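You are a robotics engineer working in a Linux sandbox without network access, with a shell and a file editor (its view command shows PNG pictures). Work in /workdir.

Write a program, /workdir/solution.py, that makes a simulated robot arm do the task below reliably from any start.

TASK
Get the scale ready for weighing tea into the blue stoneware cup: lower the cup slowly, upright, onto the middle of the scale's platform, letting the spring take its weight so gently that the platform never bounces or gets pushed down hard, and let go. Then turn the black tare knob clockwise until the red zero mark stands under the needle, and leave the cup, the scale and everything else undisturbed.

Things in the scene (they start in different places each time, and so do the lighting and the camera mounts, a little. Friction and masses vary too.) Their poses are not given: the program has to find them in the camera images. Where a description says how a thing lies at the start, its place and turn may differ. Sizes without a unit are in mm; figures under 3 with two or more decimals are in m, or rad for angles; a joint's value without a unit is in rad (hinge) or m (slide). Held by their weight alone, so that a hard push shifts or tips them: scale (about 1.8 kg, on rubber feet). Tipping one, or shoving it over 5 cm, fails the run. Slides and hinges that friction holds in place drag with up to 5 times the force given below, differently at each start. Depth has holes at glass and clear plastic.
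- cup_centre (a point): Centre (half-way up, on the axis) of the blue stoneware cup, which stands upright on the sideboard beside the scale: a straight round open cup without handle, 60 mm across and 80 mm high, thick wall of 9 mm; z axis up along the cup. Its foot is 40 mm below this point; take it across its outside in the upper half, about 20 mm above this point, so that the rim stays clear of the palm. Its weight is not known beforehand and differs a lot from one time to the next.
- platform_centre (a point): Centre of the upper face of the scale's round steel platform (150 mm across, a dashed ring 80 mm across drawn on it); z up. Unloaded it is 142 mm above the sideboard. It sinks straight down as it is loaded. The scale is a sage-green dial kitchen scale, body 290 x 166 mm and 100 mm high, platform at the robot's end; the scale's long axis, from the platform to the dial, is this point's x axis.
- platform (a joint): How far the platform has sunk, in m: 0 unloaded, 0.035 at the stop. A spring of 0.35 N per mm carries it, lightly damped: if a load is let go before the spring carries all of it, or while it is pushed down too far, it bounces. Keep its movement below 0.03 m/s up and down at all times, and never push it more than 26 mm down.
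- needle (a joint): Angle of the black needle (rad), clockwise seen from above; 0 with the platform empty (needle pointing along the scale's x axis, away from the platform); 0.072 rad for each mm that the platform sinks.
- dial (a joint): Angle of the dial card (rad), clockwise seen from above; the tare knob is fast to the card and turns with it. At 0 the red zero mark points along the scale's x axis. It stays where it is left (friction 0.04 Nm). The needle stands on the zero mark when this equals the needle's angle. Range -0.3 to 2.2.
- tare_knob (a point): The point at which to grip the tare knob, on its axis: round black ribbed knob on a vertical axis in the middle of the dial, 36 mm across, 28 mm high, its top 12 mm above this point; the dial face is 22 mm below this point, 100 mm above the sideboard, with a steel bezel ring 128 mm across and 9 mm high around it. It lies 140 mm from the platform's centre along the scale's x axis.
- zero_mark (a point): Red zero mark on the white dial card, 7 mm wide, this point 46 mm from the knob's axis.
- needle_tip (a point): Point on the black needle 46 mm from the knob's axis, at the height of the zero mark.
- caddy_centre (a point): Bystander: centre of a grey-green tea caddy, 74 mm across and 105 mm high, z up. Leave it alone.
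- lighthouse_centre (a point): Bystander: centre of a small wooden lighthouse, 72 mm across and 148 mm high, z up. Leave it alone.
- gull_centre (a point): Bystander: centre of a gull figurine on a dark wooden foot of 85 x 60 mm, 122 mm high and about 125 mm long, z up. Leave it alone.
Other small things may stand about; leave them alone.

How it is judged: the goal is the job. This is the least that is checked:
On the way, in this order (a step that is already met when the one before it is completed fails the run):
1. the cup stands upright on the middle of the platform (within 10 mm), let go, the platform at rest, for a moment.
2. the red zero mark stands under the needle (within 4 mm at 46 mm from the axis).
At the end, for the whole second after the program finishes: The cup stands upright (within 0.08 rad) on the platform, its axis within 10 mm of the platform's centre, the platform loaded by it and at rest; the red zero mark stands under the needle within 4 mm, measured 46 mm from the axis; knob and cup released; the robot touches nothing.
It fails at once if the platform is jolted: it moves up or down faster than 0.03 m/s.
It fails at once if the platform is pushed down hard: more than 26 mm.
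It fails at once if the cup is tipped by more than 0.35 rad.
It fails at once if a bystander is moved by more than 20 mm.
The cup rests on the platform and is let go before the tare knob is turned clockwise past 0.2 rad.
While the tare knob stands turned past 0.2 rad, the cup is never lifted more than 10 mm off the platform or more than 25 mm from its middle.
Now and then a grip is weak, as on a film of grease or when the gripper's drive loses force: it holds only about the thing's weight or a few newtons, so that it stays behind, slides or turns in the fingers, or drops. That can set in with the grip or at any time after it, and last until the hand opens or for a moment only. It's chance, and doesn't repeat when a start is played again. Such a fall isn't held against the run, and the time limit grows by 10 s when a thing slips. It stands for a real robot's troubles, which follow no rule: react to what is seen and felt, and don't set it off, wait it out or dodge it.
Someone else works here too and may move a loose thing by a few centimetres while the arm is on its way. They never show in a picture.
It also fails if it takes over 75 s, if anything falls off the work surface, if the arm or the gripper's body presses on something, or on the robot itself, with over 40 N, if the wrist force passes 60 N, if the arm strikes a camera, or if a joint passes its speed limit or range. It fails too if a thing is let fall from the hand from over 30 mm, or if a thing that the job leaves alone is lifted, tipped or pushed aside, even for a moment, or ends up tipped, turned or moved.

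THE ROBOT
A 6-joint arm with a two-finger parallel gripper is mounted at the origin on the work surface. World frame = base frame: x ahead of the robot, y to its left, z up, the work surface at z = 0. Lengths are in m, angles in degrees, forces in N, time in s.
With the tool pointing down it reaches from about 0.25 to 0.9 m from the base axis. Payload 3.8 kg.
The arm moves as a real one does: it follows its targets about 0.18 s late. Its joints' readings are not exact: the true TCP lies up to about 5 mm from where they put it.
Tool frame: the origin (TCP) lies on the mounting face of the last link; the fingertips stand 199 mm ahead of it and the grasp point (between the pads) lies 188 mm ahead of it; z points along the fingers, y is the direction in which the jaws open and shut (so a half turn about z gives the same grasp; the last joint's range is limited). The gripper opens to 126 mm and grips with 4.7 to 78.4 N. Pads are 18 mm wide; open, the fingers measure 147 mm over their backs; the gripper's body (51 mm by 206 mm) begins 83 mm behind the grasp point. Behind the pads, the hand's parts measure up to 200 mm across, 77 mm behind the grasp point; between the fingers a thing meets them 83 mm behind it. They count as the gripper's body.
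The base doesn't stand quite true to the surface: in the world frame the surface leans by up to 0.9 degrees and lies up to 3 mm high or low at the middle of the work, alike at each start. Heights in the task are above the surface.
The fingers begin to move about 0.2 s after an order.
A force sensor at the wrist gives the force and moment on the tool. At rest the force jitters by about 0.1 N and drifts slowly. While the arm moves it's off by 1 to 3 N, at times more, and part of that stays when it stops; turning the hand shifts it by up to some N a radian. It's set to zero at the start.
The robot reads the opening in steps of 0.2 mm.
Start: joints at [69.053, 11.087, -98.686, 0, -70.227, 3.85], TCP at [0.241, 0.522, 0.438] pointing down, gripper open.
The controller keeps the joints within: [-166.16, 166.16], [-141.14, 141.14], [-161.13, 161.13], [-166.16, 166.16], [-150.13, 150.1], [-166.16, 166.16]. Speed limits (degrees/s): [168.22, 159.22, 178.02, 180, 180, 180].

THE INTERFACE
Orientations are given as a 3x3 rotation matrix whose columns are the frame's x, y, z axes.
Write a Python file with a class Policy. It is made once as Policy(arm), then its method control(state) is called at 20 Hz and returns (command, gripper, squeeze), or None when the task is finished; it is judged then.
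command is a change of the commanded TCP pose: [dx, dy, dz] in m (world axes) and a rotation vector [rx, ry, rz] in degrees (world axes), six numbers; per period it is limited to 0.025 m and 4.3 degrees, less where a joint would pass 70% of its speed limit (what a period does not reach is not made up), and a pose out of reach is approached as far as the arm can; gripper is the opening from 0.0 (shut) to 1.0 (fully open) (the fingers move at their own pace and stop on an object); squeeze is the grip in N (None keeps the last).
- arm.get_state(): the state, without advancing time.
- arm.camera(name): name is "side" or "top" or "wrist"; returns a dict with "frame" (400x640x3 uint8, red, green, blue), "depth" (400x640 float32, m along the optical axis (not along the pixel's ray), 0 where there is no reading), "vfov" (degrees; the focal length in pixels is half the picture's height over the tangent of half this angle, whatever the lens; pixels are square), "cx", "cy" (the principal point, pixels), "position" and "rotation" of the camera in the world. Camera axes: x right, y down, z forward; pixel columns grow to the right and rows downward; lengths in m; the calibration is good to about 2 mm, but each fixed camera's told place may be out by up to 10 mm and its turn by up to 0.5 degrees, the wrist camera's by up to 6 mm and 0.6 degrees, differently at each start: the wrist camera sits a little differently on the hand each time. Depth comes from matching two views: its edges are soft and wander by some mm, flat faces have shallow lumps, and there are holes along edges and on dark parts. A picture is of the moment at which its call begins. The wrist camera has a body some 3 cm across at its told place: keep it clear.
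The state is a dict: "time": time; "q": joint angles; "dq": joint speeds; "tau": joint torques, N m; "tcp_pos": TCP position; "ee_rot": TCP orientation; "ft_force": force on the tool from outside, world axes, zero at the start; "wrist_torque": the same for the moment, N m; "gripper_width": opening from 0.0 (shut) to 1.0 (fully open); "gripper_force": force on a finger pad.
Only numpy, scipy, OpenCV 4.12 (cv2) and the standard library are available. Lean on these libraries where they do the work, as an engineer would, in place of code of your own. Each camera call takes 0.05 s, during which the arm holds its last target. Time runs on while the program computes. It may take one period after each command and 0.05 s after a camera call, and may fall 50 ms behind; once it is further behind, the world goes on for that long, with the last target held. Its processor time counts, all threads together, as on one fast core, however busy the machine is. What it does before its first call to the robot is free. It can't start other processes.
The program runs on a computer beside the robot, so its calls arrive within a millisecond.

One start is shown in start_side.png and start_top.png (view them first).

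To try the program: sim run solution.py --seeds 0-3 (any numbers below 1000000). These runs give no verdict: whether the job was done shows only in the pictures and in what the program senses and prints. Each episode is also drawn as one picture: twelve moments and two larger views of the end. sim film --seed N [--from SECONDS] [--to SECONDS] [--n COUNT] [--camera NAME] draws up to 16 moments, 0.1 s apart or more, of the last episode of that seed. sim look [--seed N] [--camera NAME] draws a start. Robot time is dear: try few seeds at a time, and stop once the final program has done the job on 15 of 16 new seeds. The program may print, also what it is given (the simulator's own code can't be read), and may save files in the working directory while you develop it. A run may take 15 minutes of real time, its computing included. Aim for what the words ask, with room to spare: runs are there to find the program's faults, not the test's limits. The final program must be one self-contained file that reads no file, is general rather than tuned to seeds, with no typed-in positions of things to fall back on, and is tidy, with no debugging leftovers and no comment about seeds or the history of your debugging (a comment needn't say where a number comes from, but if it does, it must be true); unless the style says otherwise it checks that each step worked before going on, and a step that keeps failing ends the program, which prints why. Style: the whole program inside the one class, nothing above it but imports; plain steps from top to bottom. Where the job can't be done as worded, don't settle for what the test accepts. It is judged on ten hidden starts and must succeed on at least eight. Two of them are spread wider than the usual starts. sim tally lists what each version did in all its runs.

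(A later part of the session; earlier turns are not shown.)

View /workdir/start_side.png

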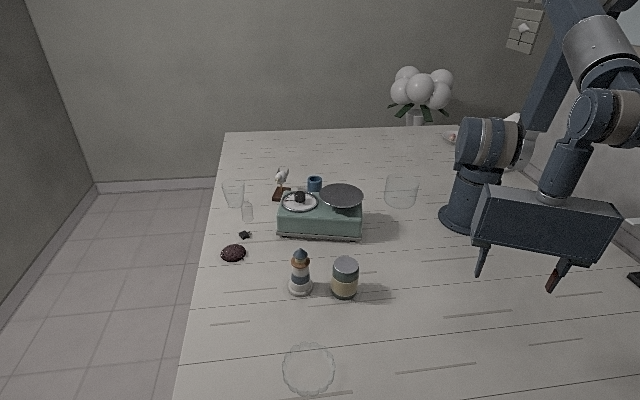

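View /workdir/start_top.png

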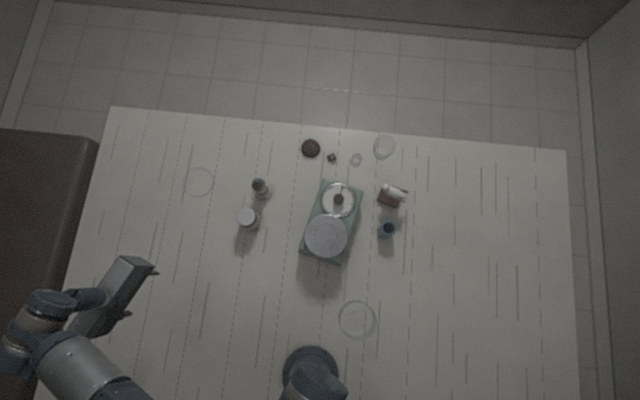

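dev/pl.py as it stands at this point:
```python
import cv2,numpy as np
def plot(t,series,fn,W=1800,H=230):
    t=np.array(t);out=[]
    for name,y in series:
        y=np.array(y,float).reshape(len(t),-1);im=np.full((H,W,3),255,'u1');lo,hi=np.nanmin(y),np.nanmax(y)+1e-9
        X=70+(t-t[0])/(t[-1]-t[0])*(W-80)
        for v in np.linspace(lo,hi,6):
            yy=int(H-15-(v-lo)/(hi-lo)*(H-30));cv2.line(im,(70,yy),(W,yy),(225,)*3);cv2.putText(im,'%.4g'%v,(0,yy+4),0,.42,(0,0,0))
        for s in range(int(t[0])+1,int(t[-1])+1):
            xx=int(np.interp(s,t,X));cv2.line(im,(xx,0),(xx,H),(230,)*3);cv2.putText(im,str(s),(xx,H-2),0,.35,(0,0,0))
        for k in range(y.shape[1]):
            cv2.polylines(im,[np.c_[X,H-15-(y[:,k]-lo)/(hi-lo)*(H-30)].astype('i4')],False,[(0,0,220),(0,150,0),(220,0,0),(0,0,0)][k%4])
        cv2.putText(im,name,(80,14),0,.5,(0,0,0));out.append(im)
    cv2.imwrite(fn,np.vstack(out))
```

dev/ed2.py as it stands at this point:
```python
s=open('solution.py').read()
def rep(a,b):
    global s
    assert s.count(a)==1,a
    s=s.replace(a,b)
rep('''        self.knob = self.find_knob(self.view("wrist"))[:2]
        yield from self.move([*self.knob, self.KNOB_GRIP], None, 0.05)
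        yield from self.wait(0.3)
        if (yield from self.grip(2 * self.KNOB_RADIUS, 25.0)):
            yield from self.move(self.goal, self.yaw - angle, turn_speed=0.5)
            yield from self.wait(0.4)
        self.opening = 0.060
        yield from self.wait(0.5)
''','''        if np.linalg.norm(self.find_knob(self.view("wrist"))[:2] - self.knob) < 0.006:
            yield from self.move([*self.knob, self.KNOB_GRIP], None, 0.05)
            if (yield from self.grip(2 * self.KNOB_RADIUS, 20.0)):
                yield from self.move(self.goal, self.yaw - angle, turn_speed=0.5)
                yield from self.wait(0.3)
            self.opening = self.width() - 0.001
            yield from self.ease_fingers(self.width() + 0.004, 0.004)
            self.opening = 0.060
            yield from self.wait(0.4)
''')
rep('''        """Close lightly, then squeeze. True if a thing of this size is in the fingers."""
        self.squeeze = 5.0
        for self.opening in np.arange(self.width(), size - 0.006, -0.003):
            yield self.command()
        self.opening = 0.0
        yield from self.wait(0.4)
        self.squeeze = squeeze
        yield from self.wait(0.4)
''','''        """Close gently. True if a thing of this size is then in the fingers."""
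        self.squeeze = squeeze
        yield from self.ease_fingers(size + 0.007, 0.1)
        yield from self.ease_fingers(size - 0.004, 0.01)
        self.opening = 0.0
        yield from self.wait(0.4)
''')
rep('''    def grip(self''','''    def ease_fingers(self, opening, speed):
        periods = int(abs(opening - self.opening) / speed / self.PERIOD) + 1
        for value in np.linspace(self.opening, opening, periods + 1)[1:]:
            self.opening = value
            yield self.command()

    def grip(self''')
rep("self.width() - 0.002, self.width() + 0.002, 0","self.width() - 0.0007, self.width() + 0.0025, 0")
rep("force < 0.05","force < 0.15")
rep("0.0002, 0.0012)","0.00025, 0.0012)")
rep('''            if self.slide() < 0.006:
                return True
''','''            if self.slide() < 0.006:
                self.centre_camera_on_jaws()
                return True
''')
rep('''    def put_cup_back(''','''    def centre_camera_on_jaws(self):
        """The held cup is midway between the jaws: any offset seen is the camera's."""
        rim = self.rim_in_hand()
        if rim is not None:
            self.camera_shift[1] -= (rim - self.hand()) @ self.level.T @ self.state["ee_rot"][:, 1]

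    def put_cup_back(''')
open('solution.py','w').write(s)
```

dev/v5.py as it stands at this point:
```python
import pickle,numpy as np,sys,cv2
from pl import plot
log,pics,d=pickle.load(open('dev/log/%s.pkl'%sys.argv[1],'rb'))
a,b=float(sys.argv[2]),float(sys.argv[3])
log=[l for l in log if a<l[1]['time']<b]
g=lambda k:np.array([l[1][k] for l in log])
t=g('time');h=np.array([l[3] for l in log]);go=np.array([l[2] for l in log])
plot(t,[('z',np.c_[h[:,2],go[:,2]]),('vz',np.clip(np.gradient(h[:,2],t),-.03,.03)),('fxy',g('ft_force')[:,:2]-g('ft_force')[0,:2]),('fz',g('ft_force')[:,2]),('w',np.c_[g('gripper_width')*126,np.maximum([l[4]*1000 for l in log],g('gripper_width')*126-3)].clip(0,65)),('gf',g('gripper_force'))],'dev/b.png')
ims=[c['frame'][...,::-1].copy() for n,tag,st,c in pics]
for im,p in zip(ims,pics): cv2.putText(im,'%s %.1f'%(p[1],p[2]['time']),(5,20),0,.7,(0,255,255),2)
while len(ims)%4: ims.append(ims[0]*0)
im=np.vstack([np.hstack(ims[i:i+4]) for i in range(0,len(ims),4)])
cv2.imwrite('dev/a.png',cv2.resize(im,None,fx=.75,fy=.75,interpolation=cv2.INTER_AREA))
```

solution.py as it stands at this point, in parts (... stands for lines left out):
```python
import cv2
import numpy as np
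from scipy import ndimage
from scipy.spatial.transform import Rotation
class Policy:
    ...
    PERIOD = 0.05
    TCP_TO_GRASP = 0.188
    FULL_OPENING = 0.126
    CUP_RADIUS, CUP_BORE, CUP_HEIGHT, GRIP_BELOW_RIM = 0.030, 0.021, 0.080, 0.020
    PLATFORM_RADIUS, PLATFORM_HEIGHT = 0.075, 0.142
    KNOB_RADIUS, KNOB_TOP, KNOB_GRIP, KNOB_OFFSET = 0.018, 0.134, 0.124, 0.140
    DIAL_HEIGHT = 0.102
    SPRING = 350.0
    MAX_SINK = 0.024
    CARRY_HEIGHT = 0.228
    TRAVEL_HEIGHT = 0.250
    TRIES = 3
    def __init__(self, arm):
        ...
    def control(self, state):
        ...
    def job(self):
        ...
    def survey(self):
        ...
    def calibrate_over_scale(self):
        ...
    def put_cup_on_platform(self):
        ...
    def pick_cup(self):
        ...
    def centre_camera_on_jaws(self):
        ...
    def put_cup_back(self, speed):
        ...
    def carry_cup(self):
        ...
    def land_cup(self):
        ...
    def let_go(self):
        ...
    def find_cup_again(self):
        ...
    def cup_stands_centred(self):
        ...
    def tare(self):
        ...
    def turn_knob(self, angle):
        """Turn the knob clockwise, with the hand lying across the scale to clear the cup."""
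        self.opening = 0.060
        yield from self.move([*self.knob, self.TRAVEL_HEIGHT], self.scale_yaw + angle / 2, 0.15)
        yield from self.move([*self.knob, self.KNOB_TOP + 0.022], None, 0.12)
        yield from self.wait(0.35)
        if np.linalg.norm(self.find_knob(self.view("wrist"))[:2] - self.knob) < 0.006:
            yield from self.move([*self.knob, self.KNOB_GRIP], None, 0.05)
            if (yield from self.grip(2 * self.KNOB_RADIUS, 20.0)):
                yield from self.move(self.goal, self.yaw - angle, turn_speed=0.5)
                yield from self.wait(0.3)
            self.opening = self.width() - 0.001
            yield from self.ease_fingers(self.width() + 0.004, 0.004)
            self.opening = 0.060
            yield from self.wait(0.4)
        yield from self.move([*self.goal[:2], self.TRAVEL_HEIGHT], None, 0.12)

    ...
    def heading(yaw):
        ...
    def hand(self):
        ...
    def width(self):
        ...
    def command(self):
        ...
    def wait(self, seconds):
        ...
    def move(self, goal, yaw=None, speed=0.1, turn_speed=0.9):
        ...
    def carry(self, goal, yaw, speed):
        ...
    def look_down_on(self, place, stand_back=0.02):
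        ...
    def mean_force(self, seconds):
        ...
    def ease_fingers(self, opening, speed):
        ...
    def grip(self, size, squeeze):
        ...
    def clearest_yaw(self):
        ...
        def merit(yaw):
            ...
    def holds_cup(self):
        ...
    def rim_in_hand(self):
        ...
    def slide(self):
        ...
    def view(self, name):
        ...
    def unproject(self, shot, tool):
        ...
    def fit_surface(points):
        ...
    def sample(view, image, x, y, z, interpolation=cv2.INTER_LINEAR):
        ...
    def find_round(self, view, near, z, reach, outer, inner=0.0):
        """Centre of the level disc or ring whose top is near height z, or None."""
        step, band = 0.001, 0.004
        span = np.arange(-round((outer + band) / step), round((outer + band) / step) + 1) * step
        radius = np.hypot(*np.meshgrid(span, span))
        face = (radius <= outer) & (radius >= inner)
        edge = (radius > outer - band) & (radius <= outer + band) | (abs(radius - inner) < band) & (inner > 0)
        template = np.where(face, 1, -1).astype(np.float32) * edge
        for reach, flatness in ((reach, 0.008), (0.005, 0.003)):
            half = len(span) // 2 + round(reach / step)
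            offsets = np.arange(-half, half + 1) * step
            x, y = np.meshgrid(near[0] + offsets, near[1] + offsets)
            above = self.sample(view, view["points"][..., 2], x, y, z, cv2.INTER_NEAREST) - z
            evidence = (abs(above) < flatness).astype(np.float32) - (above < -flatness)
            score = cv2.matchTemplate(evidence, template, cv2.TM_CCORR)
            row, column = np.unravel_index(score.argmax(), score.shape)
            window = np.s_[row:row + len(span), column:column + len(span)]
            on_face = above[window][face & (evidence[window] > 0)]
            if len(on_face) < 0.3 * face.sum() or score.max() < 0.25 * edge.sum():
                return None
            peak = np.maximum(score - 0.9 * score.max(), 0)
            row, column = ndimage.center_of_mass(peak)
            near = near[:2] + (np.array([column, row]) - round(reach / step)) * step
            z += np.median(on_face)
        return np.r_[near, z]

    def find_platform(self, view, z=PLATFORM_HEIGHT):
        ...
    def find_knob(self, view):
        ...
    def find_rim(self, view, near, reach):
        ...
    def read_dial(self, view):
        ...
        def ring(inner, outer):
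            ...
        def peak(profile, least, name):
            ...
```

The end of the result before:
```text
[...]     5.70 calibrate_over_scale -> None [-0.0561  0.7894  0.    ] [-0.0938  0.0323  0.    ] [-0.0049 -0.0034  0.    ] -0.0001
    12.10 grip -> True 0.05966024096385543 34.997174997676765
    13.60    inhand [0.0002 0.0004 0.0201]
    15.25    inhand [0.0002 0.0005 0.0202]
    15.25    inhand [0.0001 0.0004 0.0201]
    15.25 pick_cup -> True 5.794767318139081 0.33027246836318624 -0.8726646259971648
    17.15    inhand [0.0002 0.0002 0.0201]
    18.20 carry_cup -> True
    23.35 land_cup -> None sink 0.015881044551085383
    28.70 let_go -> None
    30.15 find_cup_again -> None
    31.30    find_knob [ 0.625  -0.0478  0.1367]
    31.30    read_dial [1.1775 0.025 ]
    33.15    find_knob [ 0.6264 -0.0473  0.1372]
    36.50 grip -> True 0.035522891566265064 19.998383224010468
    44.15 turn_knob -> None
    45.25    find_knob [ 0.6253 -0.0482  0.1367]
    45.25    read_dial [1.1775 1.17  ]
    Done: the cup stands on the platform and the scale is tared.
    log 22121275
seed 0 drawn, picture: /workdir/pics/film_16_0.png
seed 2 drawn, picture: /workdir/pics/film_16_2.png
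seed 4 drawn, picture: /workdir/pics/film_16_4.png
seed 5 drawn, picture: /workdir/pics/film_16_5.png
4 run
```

```bash
cd /workdir; rm dev/log/221*.pkl; cat > dev/ring.py <<'E'
_tk=Policy.turn_knob
def needle(s):
    c=s.arm.a.camera('wrist');tool=s.state['ee_rot']
    pos=(c['position']+tool@s.camera_shift)@s.level-[0,0,s.surface_z];R=s.level.T@tool@s.camera_turn@tool.T@c['rotation']
    f=200/np.tan(np.radians(c['vfov'])/2);K=np.array([[f,0,c['cx']],[0,f,c['cy']],[0,0,1]])
    v={'position':pos,'project':K@R.T}
    ang=s.nd+np.arange(-.2,.2,.004);a,r=np.meshgrid(s.scale_yaw-ang,np.arange(.030,.041,.001))
    g=np.log(s.sample(v,c['frame'][...,1],s.knob[0]+r*np.cos(a),s.knob[1]+r*np.sin(a),.104)+5).mean(0)
    p=ndimage.black_tophat(g,50);p=np.maximum(p-p.max()/2,0)
    return (p@ang)/p.sum()
_rd=Policy.read_dial
def rd(s,v):
    r=_rd(s,v);s.nd=r[0];return r
Policy.read_dial=rd
def tk(s,a):
    g=_tk(s,a);out=[];i=0
    for c in g:
        if s.goal[2]<.126 and s.hand()[2]<.126: out.append((s.state['time'],needle(s),s.state['gripper_force']))
        yield c
    s.ringing=np.array(out)
Policy.turn_knob=tk
Policy.move0=Policy.move
def mv(s,goal,yaw=None,speed=.1,turn_speed=.9):
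    yield from s.move0(goal,yaw,speed,1.0 if turn_speed==.5 else turn_speed)
Policy.move=mv
E
python3 dev/mk.py dev/ring.py; sim run dev/run.py --seeds 2,3,6 | grep  "seed\|peaks\|knob\|dial\|log"
cat > dev/v7.py <<'E'
import pickle,numpy as np,sys,cv2
from pl import plot
cols=[]
for n in sys.argv[1:]:
    log,pics,d=pickle.load(open(n,'rb'));r=d['ringing']
    log=[l for l in log if r[0,0]<=l[1]['time']<=r[-1,0]]
    g=lambda k:np.array([l[1][k] for l in log]);t=g('time');h=np.array([l[3] for l in log]);go=np.array([l[2] for l in log])
    plot(t,[('needle mm',np.interp(t,r[:,0],r[:,1])/.072),('err',(h-go)*1e3),('fxy',g('ft_force')[:,:2]-g('ft_force')[0,:2]),('fz',g('ft_force')[:,2]),('gf',g('gripper_force'))],'/tmp/x.png',W=1900//len(sys.argv[1:]),H=200);cols.append(cv2.imread('/tmp/x.png'))
cv2.imwrite('dev/a.png',np.hstack(cols))
E
python3 dev/v7.py $(ls -t dev/log/*|head -3)
```

View /workdir/dev/a.png

```text
seed 2: ran (47.6 s)
  peaks (forces smoothed over 0.04 s; joint_speed as a share of its limit): {'wrist_N': 16.99, 'joint_speed': 0.51}; upsets: ['cup was moved 19 mm at 6.2 s']
    30.75    find_knob [0.6484 0.0454 0.1363]
    30.75    read_dial [1.1125 0.    ]
    32.60    find_knob [0.6507 0.0474 0.1368]
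    44.05 turn_knob -> None
    45.15    find_knob [0.649  0.0433 0.1364]
    45.15    read_dial [1.13 1.11]
    log 22204188
seed 3: ran (46.5 s)
  peaks (forces smoothed over 0.04 s; joint_speed as a share of its limit): {'wrist_N': 7.8, 'joint_speed': 0.51}; upsets: ['cup was moved 25 mm at 0.7 s']
    30.95    find_knob [0.6552 0.0335 0.1363]
    30.95    read_dial [0.6475 0.08  ]
    32.70    find_knob [0.6572 0.0326 0.1369]
    43.05 turn_knob -> None
    44.05    find_knob [0.6543 0.0354 0.1362]
    44.05    read_dial [0.655  0.6475]
    log 22198579
seed 6: ran (46.6 s)
  peaks (forces smoothed over 0.04 s; joint_speed as a share of its limit): {'wrist_N': 6.75, 'joint_speed': 0.52}
    30.95    find_knob [0.6042 0.073  0.1363]
    30.95    read_dial [ 0.5375 -0.095 ]
    32.70    find_knob [0.6069 0.0731 0.1371]
    43.15 turn_knob -> None
    44.15    find_knob [0.6043 0.0734 0.1363]
    44.15    read_dial [0.55   0.5475]
    log 22201558
seed 2 drawn, picture: /workdir/pics/film_19_2.png
seed 3 drawn, picture: /workdir/pics/film_19_3.png
seed 6 drawn, picture: /workdir/pics/film_19_6.png
```

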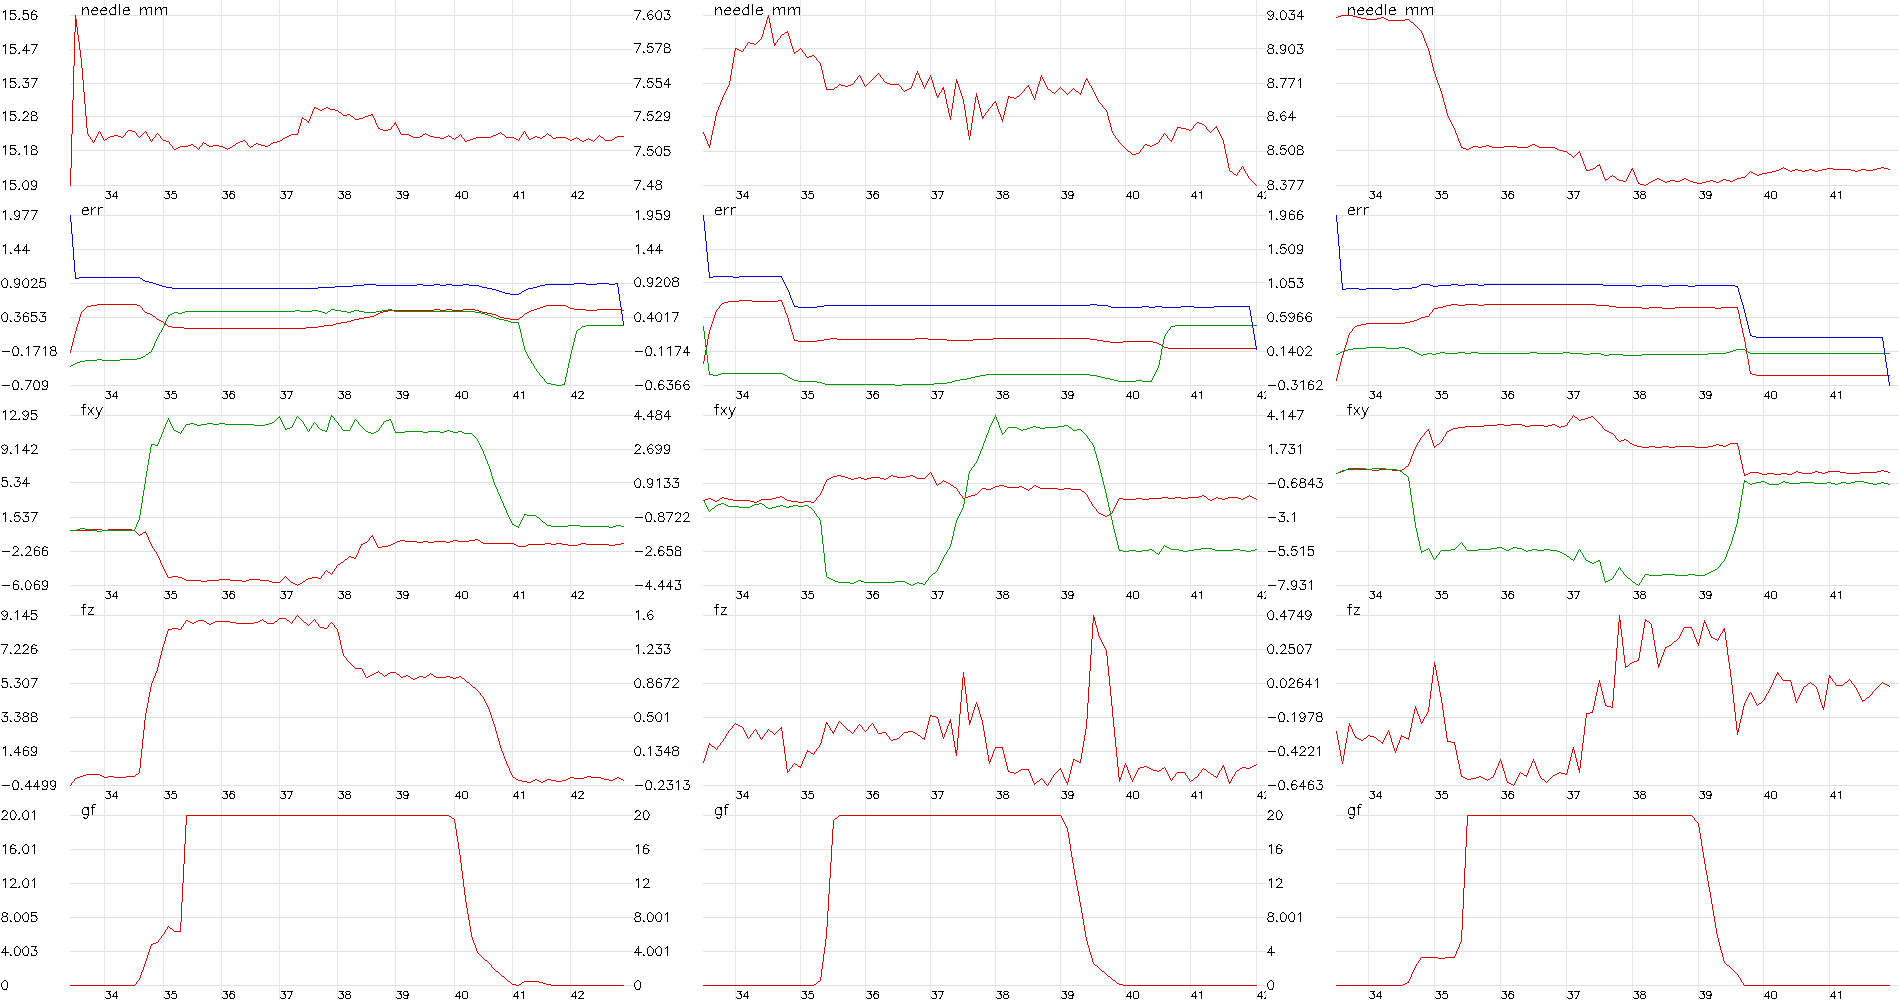

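```bash
cd /workdir; cat > dev/ed3.py <<'E'
s=open('solution.py').read()
def rep(a,b):
    global s
    assert s.count(a)==1,a
    s=s.replace(a,b)
a=s.index('        if np.linalg.norm(self.find_knob(');b=s.index("        yield from self.move([*self.goal[:2], self.TRAVEL_HEIGHT], None, 0.12)")
s=s[:a]+'''        self.knob = self.find_knob(self.view("wrist"))[:2]
        yield from self.move([*self.knob, self.KNOB_GRIP], None, 0.05)
        if (yield from self.grip(2 * self.KNOB_RADIUS, 20.0)):
            yield from self.move(self.goal, self.yaw - angle, turn_speed=0.5)
            yield from self.wait(0.3)
        self.opening = max(self.width() - 0.001, 0)
        yield from self.ease_fingers(self.width() + 0.004, 0.004)
        self.opening = 0.060
        yield from self.wait(0.4)
'''+s[b:]
rep('''        return np.r_[near, z]
''','''        # Seen aslant, the top of the side wall passes for face and draws the fit to the camera.
        slant = (view["position"][:2] - near) / (view["position"][2] - z)
        return np.r_[near - 0.7 * flatness * slant, z]
''')
open('solution.py','w').write(s)
E
python3 dev/ed3.py; rm dev/log/*; python3 dev/mk.py; sim run dev/run.py --seeds 7-18 > dev/out.txt; grep  "^seed.*:.*(\|peaks\|knob \[\|dial\|log\|Stop\|Done\|False\|land\|Error" dev/out.txt
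```

```text
seed 7: ran (44.0 s, 0.05 s of it while the program computed)
  peaks (forces smoothed over 0.04 s; joint_speed as a share of its limit): {'wrist_N': 8.96, 'joint_speed': 0.51}
    24.05 land_cup -> None sink 0.012473605953753741
    31.15    find_knob [0.6315 0.0279 0.1364]
    31.15    read_dial [ 0.925 -0.07 ]
    32.95    find_knob [0.6337 0.0286 0.1378]
    41.50    find_knob [0.6317 0.0286 0.1364]
    41.50    read_dial [0.925  0.9375]
    Done: the cup stands on the platform and the scale is tared.
    log 22268771
seed 8: ran (40.8 s, 0.05 s of it while the program computed)
  peaks (forces smoothed over 0.04 s; joint_speed as a share of its limit): {'wrist_N': 9.62, 'joint_speed': 0.5}; upsets: ['cup was moved 16 mm at 6.7 s']
    22.75 land_cup -> None sink 0.009539697086082766
    28.50    find_knob [ 0.6374 -0.0051  0.1362]
    28.50    read_dial [ 0.73 -0.04]
    30.25    find_knob [ 0.638  -0.0037  0.1373]
    38.30    find_knob [ 0.6372 -0.0045  0.1362]
    38.30    read_dial [0.725  0.7325]
    Done: the cup stands on the platform and the scale is tared.
    log 22265367
seed 9: ran (57.22 s, 0.07 s of it while the program computed)
  peaks (forces smoothed over 0.04 s; joint_speed as a share of its limit): {'wrist_N': 14.29, 'joint_speed': 0.51}; upsets: ['cup was moved 22 mm at 6.6 s']
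    15.10 pick_cup -> False 3.077125966049092 -0.26975056610172876 0.0
    38.60 land_cup -> None sink 0.01702530970961391
    44.00    find_knob [0.6392 0.0617 0.1368]
    44.00    read_dial [1.17   0.0525]
    45.85    find_knob [0.6392 0.0621 0.136 ]
    54.70    find_knob [0.639  0.0626 0.1367]
    54.70    read_dial [1.17  1.165]
    Done: the cup stands on the platform and the scale is tared.
    log 22280804
seed 10: ran (42.5 s)
  peaks (forces smoothed over 0.04 s; joint_speed as a share of its limit): {'wrist_N': 10.14, 'joint_speed': 0.51}
    25.05 land_cup -> None sink 0.009094978132520831
    30.65    find_knob [ 0.5649 -0.1278  0.1362]
    30.65    read_dial [0.7025 0.135 ]
    32.40    find_knob [ 0.5657 -0.1288  0.1366]
    40.05    find_knob [ 0.5649 -0.1276  0.1364]
    40.05    read_dial [0.7   0.695]
    Done: the cup stands on the platform and the scale is tared.
    log 22261438
seed 11: ran (44.05 s)
  peaks (forces smoothed over 0.04 s; joint_speed as a share of its limit): {'wrist_N': 9.91, 'joint_speed': 0.52}
    24.05 land_cup -> None sink 0.012023581107266867
    31.55    find_knob [0.5866 0.0241 0.1361]
    31.55    read_dial [ 0.8325 -0.06  ]
    33.30    find_knob [0.5888 0.026  0.1367]
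    41.60    find_knob [0.5866 0.0241 0.1361]
    41.60    read_dial [0.8325 0.8275]
    Done: the cup stands on the platform and the scale is tared.
    log 22303838
seed 12: ran (45.2 s)
  peaks (forces smoothed over 0.04 s; joint_speed as a share of its limit): {'wrist_N': 7.88, 'joint_speed': 0.52}
    24.10 land_cup -> None sink 0.016119521447722523
    32.30    find_knob [0.6299 0.0132 0.1363]
    32.30    read_dial [1.135  0.0875]
    34.10    find_knob [0.6309 0.0132 0.1372]
    42.75    find_knob [0.6301 0.0134 0.1364]
    42.75    read_dial [1.14   1.1475]
    Done: the cup stands on the platform and the scale is tared.
    log 22306854
seed 13: ran (47.65 s, 0.05 s of it while the program computed)
  peaks (forces smoothed over 0.04 s; joint_speed as a share of its limit): {'wrist_N': 14.52, 'joint_speed': 0.52}; upsets: ['cup was moved 32 mm at 6.2 s']
    25.90 land_cup -> None sink 0.016979442385445687
    34.45    find_knob [0.5773 0.0366 0.1375]
    34.45    read_dial [1.1825 0.075 ]
    36.30    find_knob [0.5772 0.0376 0.1375]
    45.15    find_knob [0.5773 0.0367 0.1375]
    45.15    read_dial [1.185 1.165]
    Done: the cup stands on the platform and the scale is tared.
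    log 22313526
seed 14: ran (56.45 s, 0.05 s of it while the program computed)
  peaks (forces smoothed over 0.04 s; joint_speed as a share of its limit): {'wrist_N': 10.88, 'joint_speed': 0.52}
    14.90 pick_cup -> False 0.9081580933265557 -0.07067269693050904 0.0
    39.25 land_cup -> None sink 0.01083494596586898
    44.15    find_knob [0.5617 0.0801 0.1372]
    44.15    read_dial [0.805  0.0375]
    45.90    find_knob [0.5611 0.079  0.1378]
    53.95    find_knob [0.5609 0.0805 0.1373]
    53.95    read_dial [0.8  0.81]
    Done: the cup stands on the platform and the scale is tared.
    log 22329304
seed 15: ran (46.55 s)
  peaks (forces smoothed over 0.04 s; joint_speed as a share of its limit): {'wrist_N': 14.06, 'joint_speed': 0.52}
    25.20 land_cup -> None sink 0.010677438433454284
    34.45    find_knob [0.5721 0.0555 0.1364]
    34.45    read_dial [0.785  0.0925]
    36.20    find_knob [0.5749 0.0548 0.1384]
    44.10    find_knob [0.5722 0.0557 0.1365]
    44.10    read_dial [0.7925 0.7925]
    Done: the cup stands on the platform and the scale is tared.
    log 22346595
seed 16: ran (44.0 s)
  peaks (forces smoothed over 0.04 s; joint_speed as a share of its limit): {'wrist_N': 10.72, 'joint_speed': 0.5}; upsets: ['cup was moved 20 mm at 6.9 s']
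    24.65 land_cup -> None sink 0.010993672496838552
    31.50    find_knob [ 0.6466 -0.1143  0.1366]
    31.50    read_dial [0.9525 0.055 ]
    33.25    find_knob [ 0.6478 -0.1127  0.1376]
    41.55    find_knob [ 0.6462 -0.113   0.1366]
    41.55    read_dial [0.9425 0.96  ]
    Done: the cup stands on the platform and the scale is tared.
    log 22345588
seed 17: ran (43.45 s)
  peaks (forces smoothed over 0.04 s; joint_speed as a share of its limit): {'wrist_N': 18.15, 'joint_speed': 0.5}
    23.80 land_cup -> None sink 0.01156018663278588
    31.00    find_knob [ 0.6593 -0.1026  0.1367]
    31.00    read_dial [0.9525 0.085 ]
    32.75    find_knob [ 0.6598 -0.1015  0.1373]
    41.00    find_knob [ 0.6596 -0.1021  0.1366]
    41.00    read_dial [0.9625 0.96  ]
    Done: the cup stands on the platform and the scale is tared.
    log 22350437
seed 18: ran (45.65 s)
  peaks (forces smoothed over 0.04 s; joint_speed as a share of its limit): {'wrist_N': 8.93, 'joint_speed': 0.51}; upsets: ['cup was moved 35 mm at 6.5 s']
    24.70 land_cup -> None sink 0.01495800656486973
    32.80    find_knob [ 0.6263 -0.0225  0.1366]
    32.80    read_dial [1.0625 0.055 ]
    34.60    find_knob [ 0.627  -0.0216  0.137 ]
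    43.20    find_knob [ 0.6262 -0.0225  0.1366]
    43.20    read_dial [1.0575 1.0725]
    Done: the cup stands on the platform and the scale is tared.
    log 22373859
```

```bash
cd /workdir; awk '/^seed 9: /,/log 2/' dev/out.txt | head -50; awk '/^seed 14: /,/log 2/' dev/out.txt | head -30; awk '/^seed 16: /,/log 2/' dev/out.txt | tail -22;  cd dev; sed -i "s/np.maximum(\[l\[4\]\*1000 for l in log\],g('gripper_width')\*126-3)\].clip(0,65)/g('gripper_width')*126].clip(55,65)/" v5.py; cd ..; python3 dev/v5.py 22329304 10 28; cp dev/b.png dev/c.png; python3 dev/v5.py 22280804 10 28
```

View /workdir/dev/b.png

View /workdir/dev/c.png

```text
seed 9: ran (57.22 s, 0.07 s of it while the program computed)
  peaks (forces smoothed over 0.04 s; joint_speed as a share of its limit): {'wrist_N': 14.29, 'joint_speed': 0.51}; upsets: ['cup was moved 22 mm at 6.6 s']
  printed:
    5.50    find_platform [0.5033 0.0423 0.1422]
    5.50    find_platform [0.5013 0.0342 0.1417]
    5.50 calibrate_over_scale -> None [-0.1203  0.8087  0.    ] [-0.162  0.368  0.   ] [-0.0023 -0.0044  0.    ] 0.0050
    6.95    find_rim [ 0.5277 -0.2615  0.0787]
    7.60    find_rim [ 0.5278 -0.2616  0.0791]
    8.85    find_rim [ 0.5271 -0.2617  0.0791]
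    10.20    find_rim [ 0.526  -0.2618  0.0792]
    12.85 grip -> True 0.058293975903614466 34.99985218048096
    14.35    find_rim None
    14.35    find_rim [ 0.5265 -0.2614  0.0791]
    14.35    inhand [-0.0006  0.0006  0.0044]
    14.35    slide 0.01564027162288409
    14.35    find_rim None
    14.35    find_rim [ 0.5264 -0.2614  0.0792]
    14.35    inhand [-0.0007  0.0005  0.0044]
    15.10 put_cup_back -> None
    15.10 pick_cup -> False 3.077125966049092 -0.26975056610172876 0.0
    17.95 let_go -> None
    20.55    find_rim None
    20.55    find_rim None
    20.55    find_rim [ 0.5293 -0.2609  0.0791]
    20.55 find_cup_again -> None
    21.20    find_rim [ 0.5283 -0.2616  0.0791]
    22.50    find_rim [ 0.5271 -0.2618  0.0791]
    23.85    find_rim [ 0.5261 -0.2618  0.0793]
    26.50 grip -> True 0.058293975903614466 34.99894201755524
    28.00    find_rim [ 0.5264 -0.2612  0.0948]
    28.00    inhand [-0.0009  0.0005  0.0202]
    28.00    slide 0.0010147898603074838
    29.65    find_rim [ 0.5254 -0.2625  0.2482]
    29.65    inhand [-0.001   0.0006  0.0202]
    29.65    slide 0.0011371744619738033
    29.65    find_rim [ 0.5254 -0.2624  0.2482]
    29.65    inhand [-0.001   0.0006  0.0201]
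    29.65 pick_cup -> True 5.734060746083875 -0.15473198904060478 0.0
    32.30    find_rim [0.4993 0.0383 0.2491]
    32.30    inhand [-0.0009 -0.0002  0.0202]
    32.30    find_platform [0.499  0.0382 0.1418]
    33.40 carry_cup -> True
    38.60 land_cup -> None sink 0.01702530970961391
    41.35 let_go -> None
    42.85    find_rim None
    42.85    find_rim [0.5003 0.0385 0.2047]
    42.85 find_cup_again -> None
    42.85    find_rim [0.5001 0.0385 0.2047]
    42.85    find_platform [0.501  0.038  0.1254]
    44.00    find_knob [0.6392 0.0617 0.1368]
seed 14: ran (56.45 s, 0.05 s of it while the program computed)
  peaks (forces smoothed over 0.04 s; joint_speed as a share of its limit): {'wrist_N': 10.88, 'joint_speed': 0.52}
  printed:
    5.35    find_platform [0.4258 0.0474 0.1434]
    5.35    find_platform [0.4221 0.0475 0.1428]
    5.35 calibrate_over_scale -> None [-0.1603  0.8242  0.    ] [0.1895 0.1304 0.    ] [ 0.0017 -0.0014  0.    ] 0.0018
    7.40    find_rim [ 0.5772 -0.3739  0.0805]
    8.65    find_rim [ 0.5769 -0.375   0.0813]
    10.00    find_rim [ 0.5766 -0.3759  0.0817]
    12.65 grip -> True 0.058293975903614466 9.655024409294128
    14.15    find_rim None
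    14.15    find_rim [ 0.5767 -0.3751  0.0815]
    14.15    inhand [-0.0005 -0.0002  0.0046]
    14.15    slide 0.015402510767338352
    14.15    find_rim None
    14.15    find_rim [ 0.5768 -0.3751  0.0816]
    14.15    inhand [-0.0004 -0.0002  0.0046]
    14.90 put_cup_back -> None
    14.90 pick_cup -> False 0.9081580933265557 -0.07067269693050904 0.0
    18.70 let_go -> None
    21.25    find_rim None
    21.25    find_rim None
    21.25    find_rim [ 0.5774 -0.3727  0.0804]
    21.25 find_cup_again -> None
    21.90    find_rim [ 0.5773 -0.3736  0.0807]
    23.15    find_rim [ 0.5766 -0.3748  0.0813]
    24.50    find_rim [ 0.5764 -0.3757  0.0816]
    27.15 grip -> True 0.058293975903614466 34.994818568229675
    28.65    find_rim [ 0.5766 -0.3753  0.0974]
    28.65    inhand [-0.0001 -0.0004  0.0205]
    16.15 pick_cup -> True 4.088834003863388 -0.07001317826451718 0.0
    19.45    find_rim [ 0.5083 -0.0993  0.2491]
    19.45    inhand [0.0008 0.     0.0202]
    19.45    find_platform [ 0.5054 -0.1008  0.1427]
    20.50 carry_cup -> True
    24.65 land_cup -> None sink 0.010993672496838552
    28.95 let_go -> None
    30.35    find_rim [ 0.5047 -0.1017  0.2107]
    30.35 find_cup_again -> None
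    30.35    find_rim [ 0.5048 -0.1018  0.2107]
    30.35    find_platform [ 0.5059 -0.1014  0.1308]
    31.50    find_knob [ 0.6466 -0.1143  0.1366]
    31.50    read_dial [0.9525 0.055 ]
    33.25    find_knob [ 0.6478 -0.1127  0.1376]
    35.65 grip -> True 0.035522891566265064 20.002645254135132
    40.55 turn_knob -> None
    41.55    find_knob [ 0.6462 -0.113   0.1366]
    41.55    read_dial [0.9425 0.96  ]
    42.65    find_rim [ 0.5049 -0.1015  0.2107]
    42.65    find_platform [ 0.506  -0.1006  0.1309]
    Done: the cup stands on the platform and the scale is tared.
    log 22345588
```

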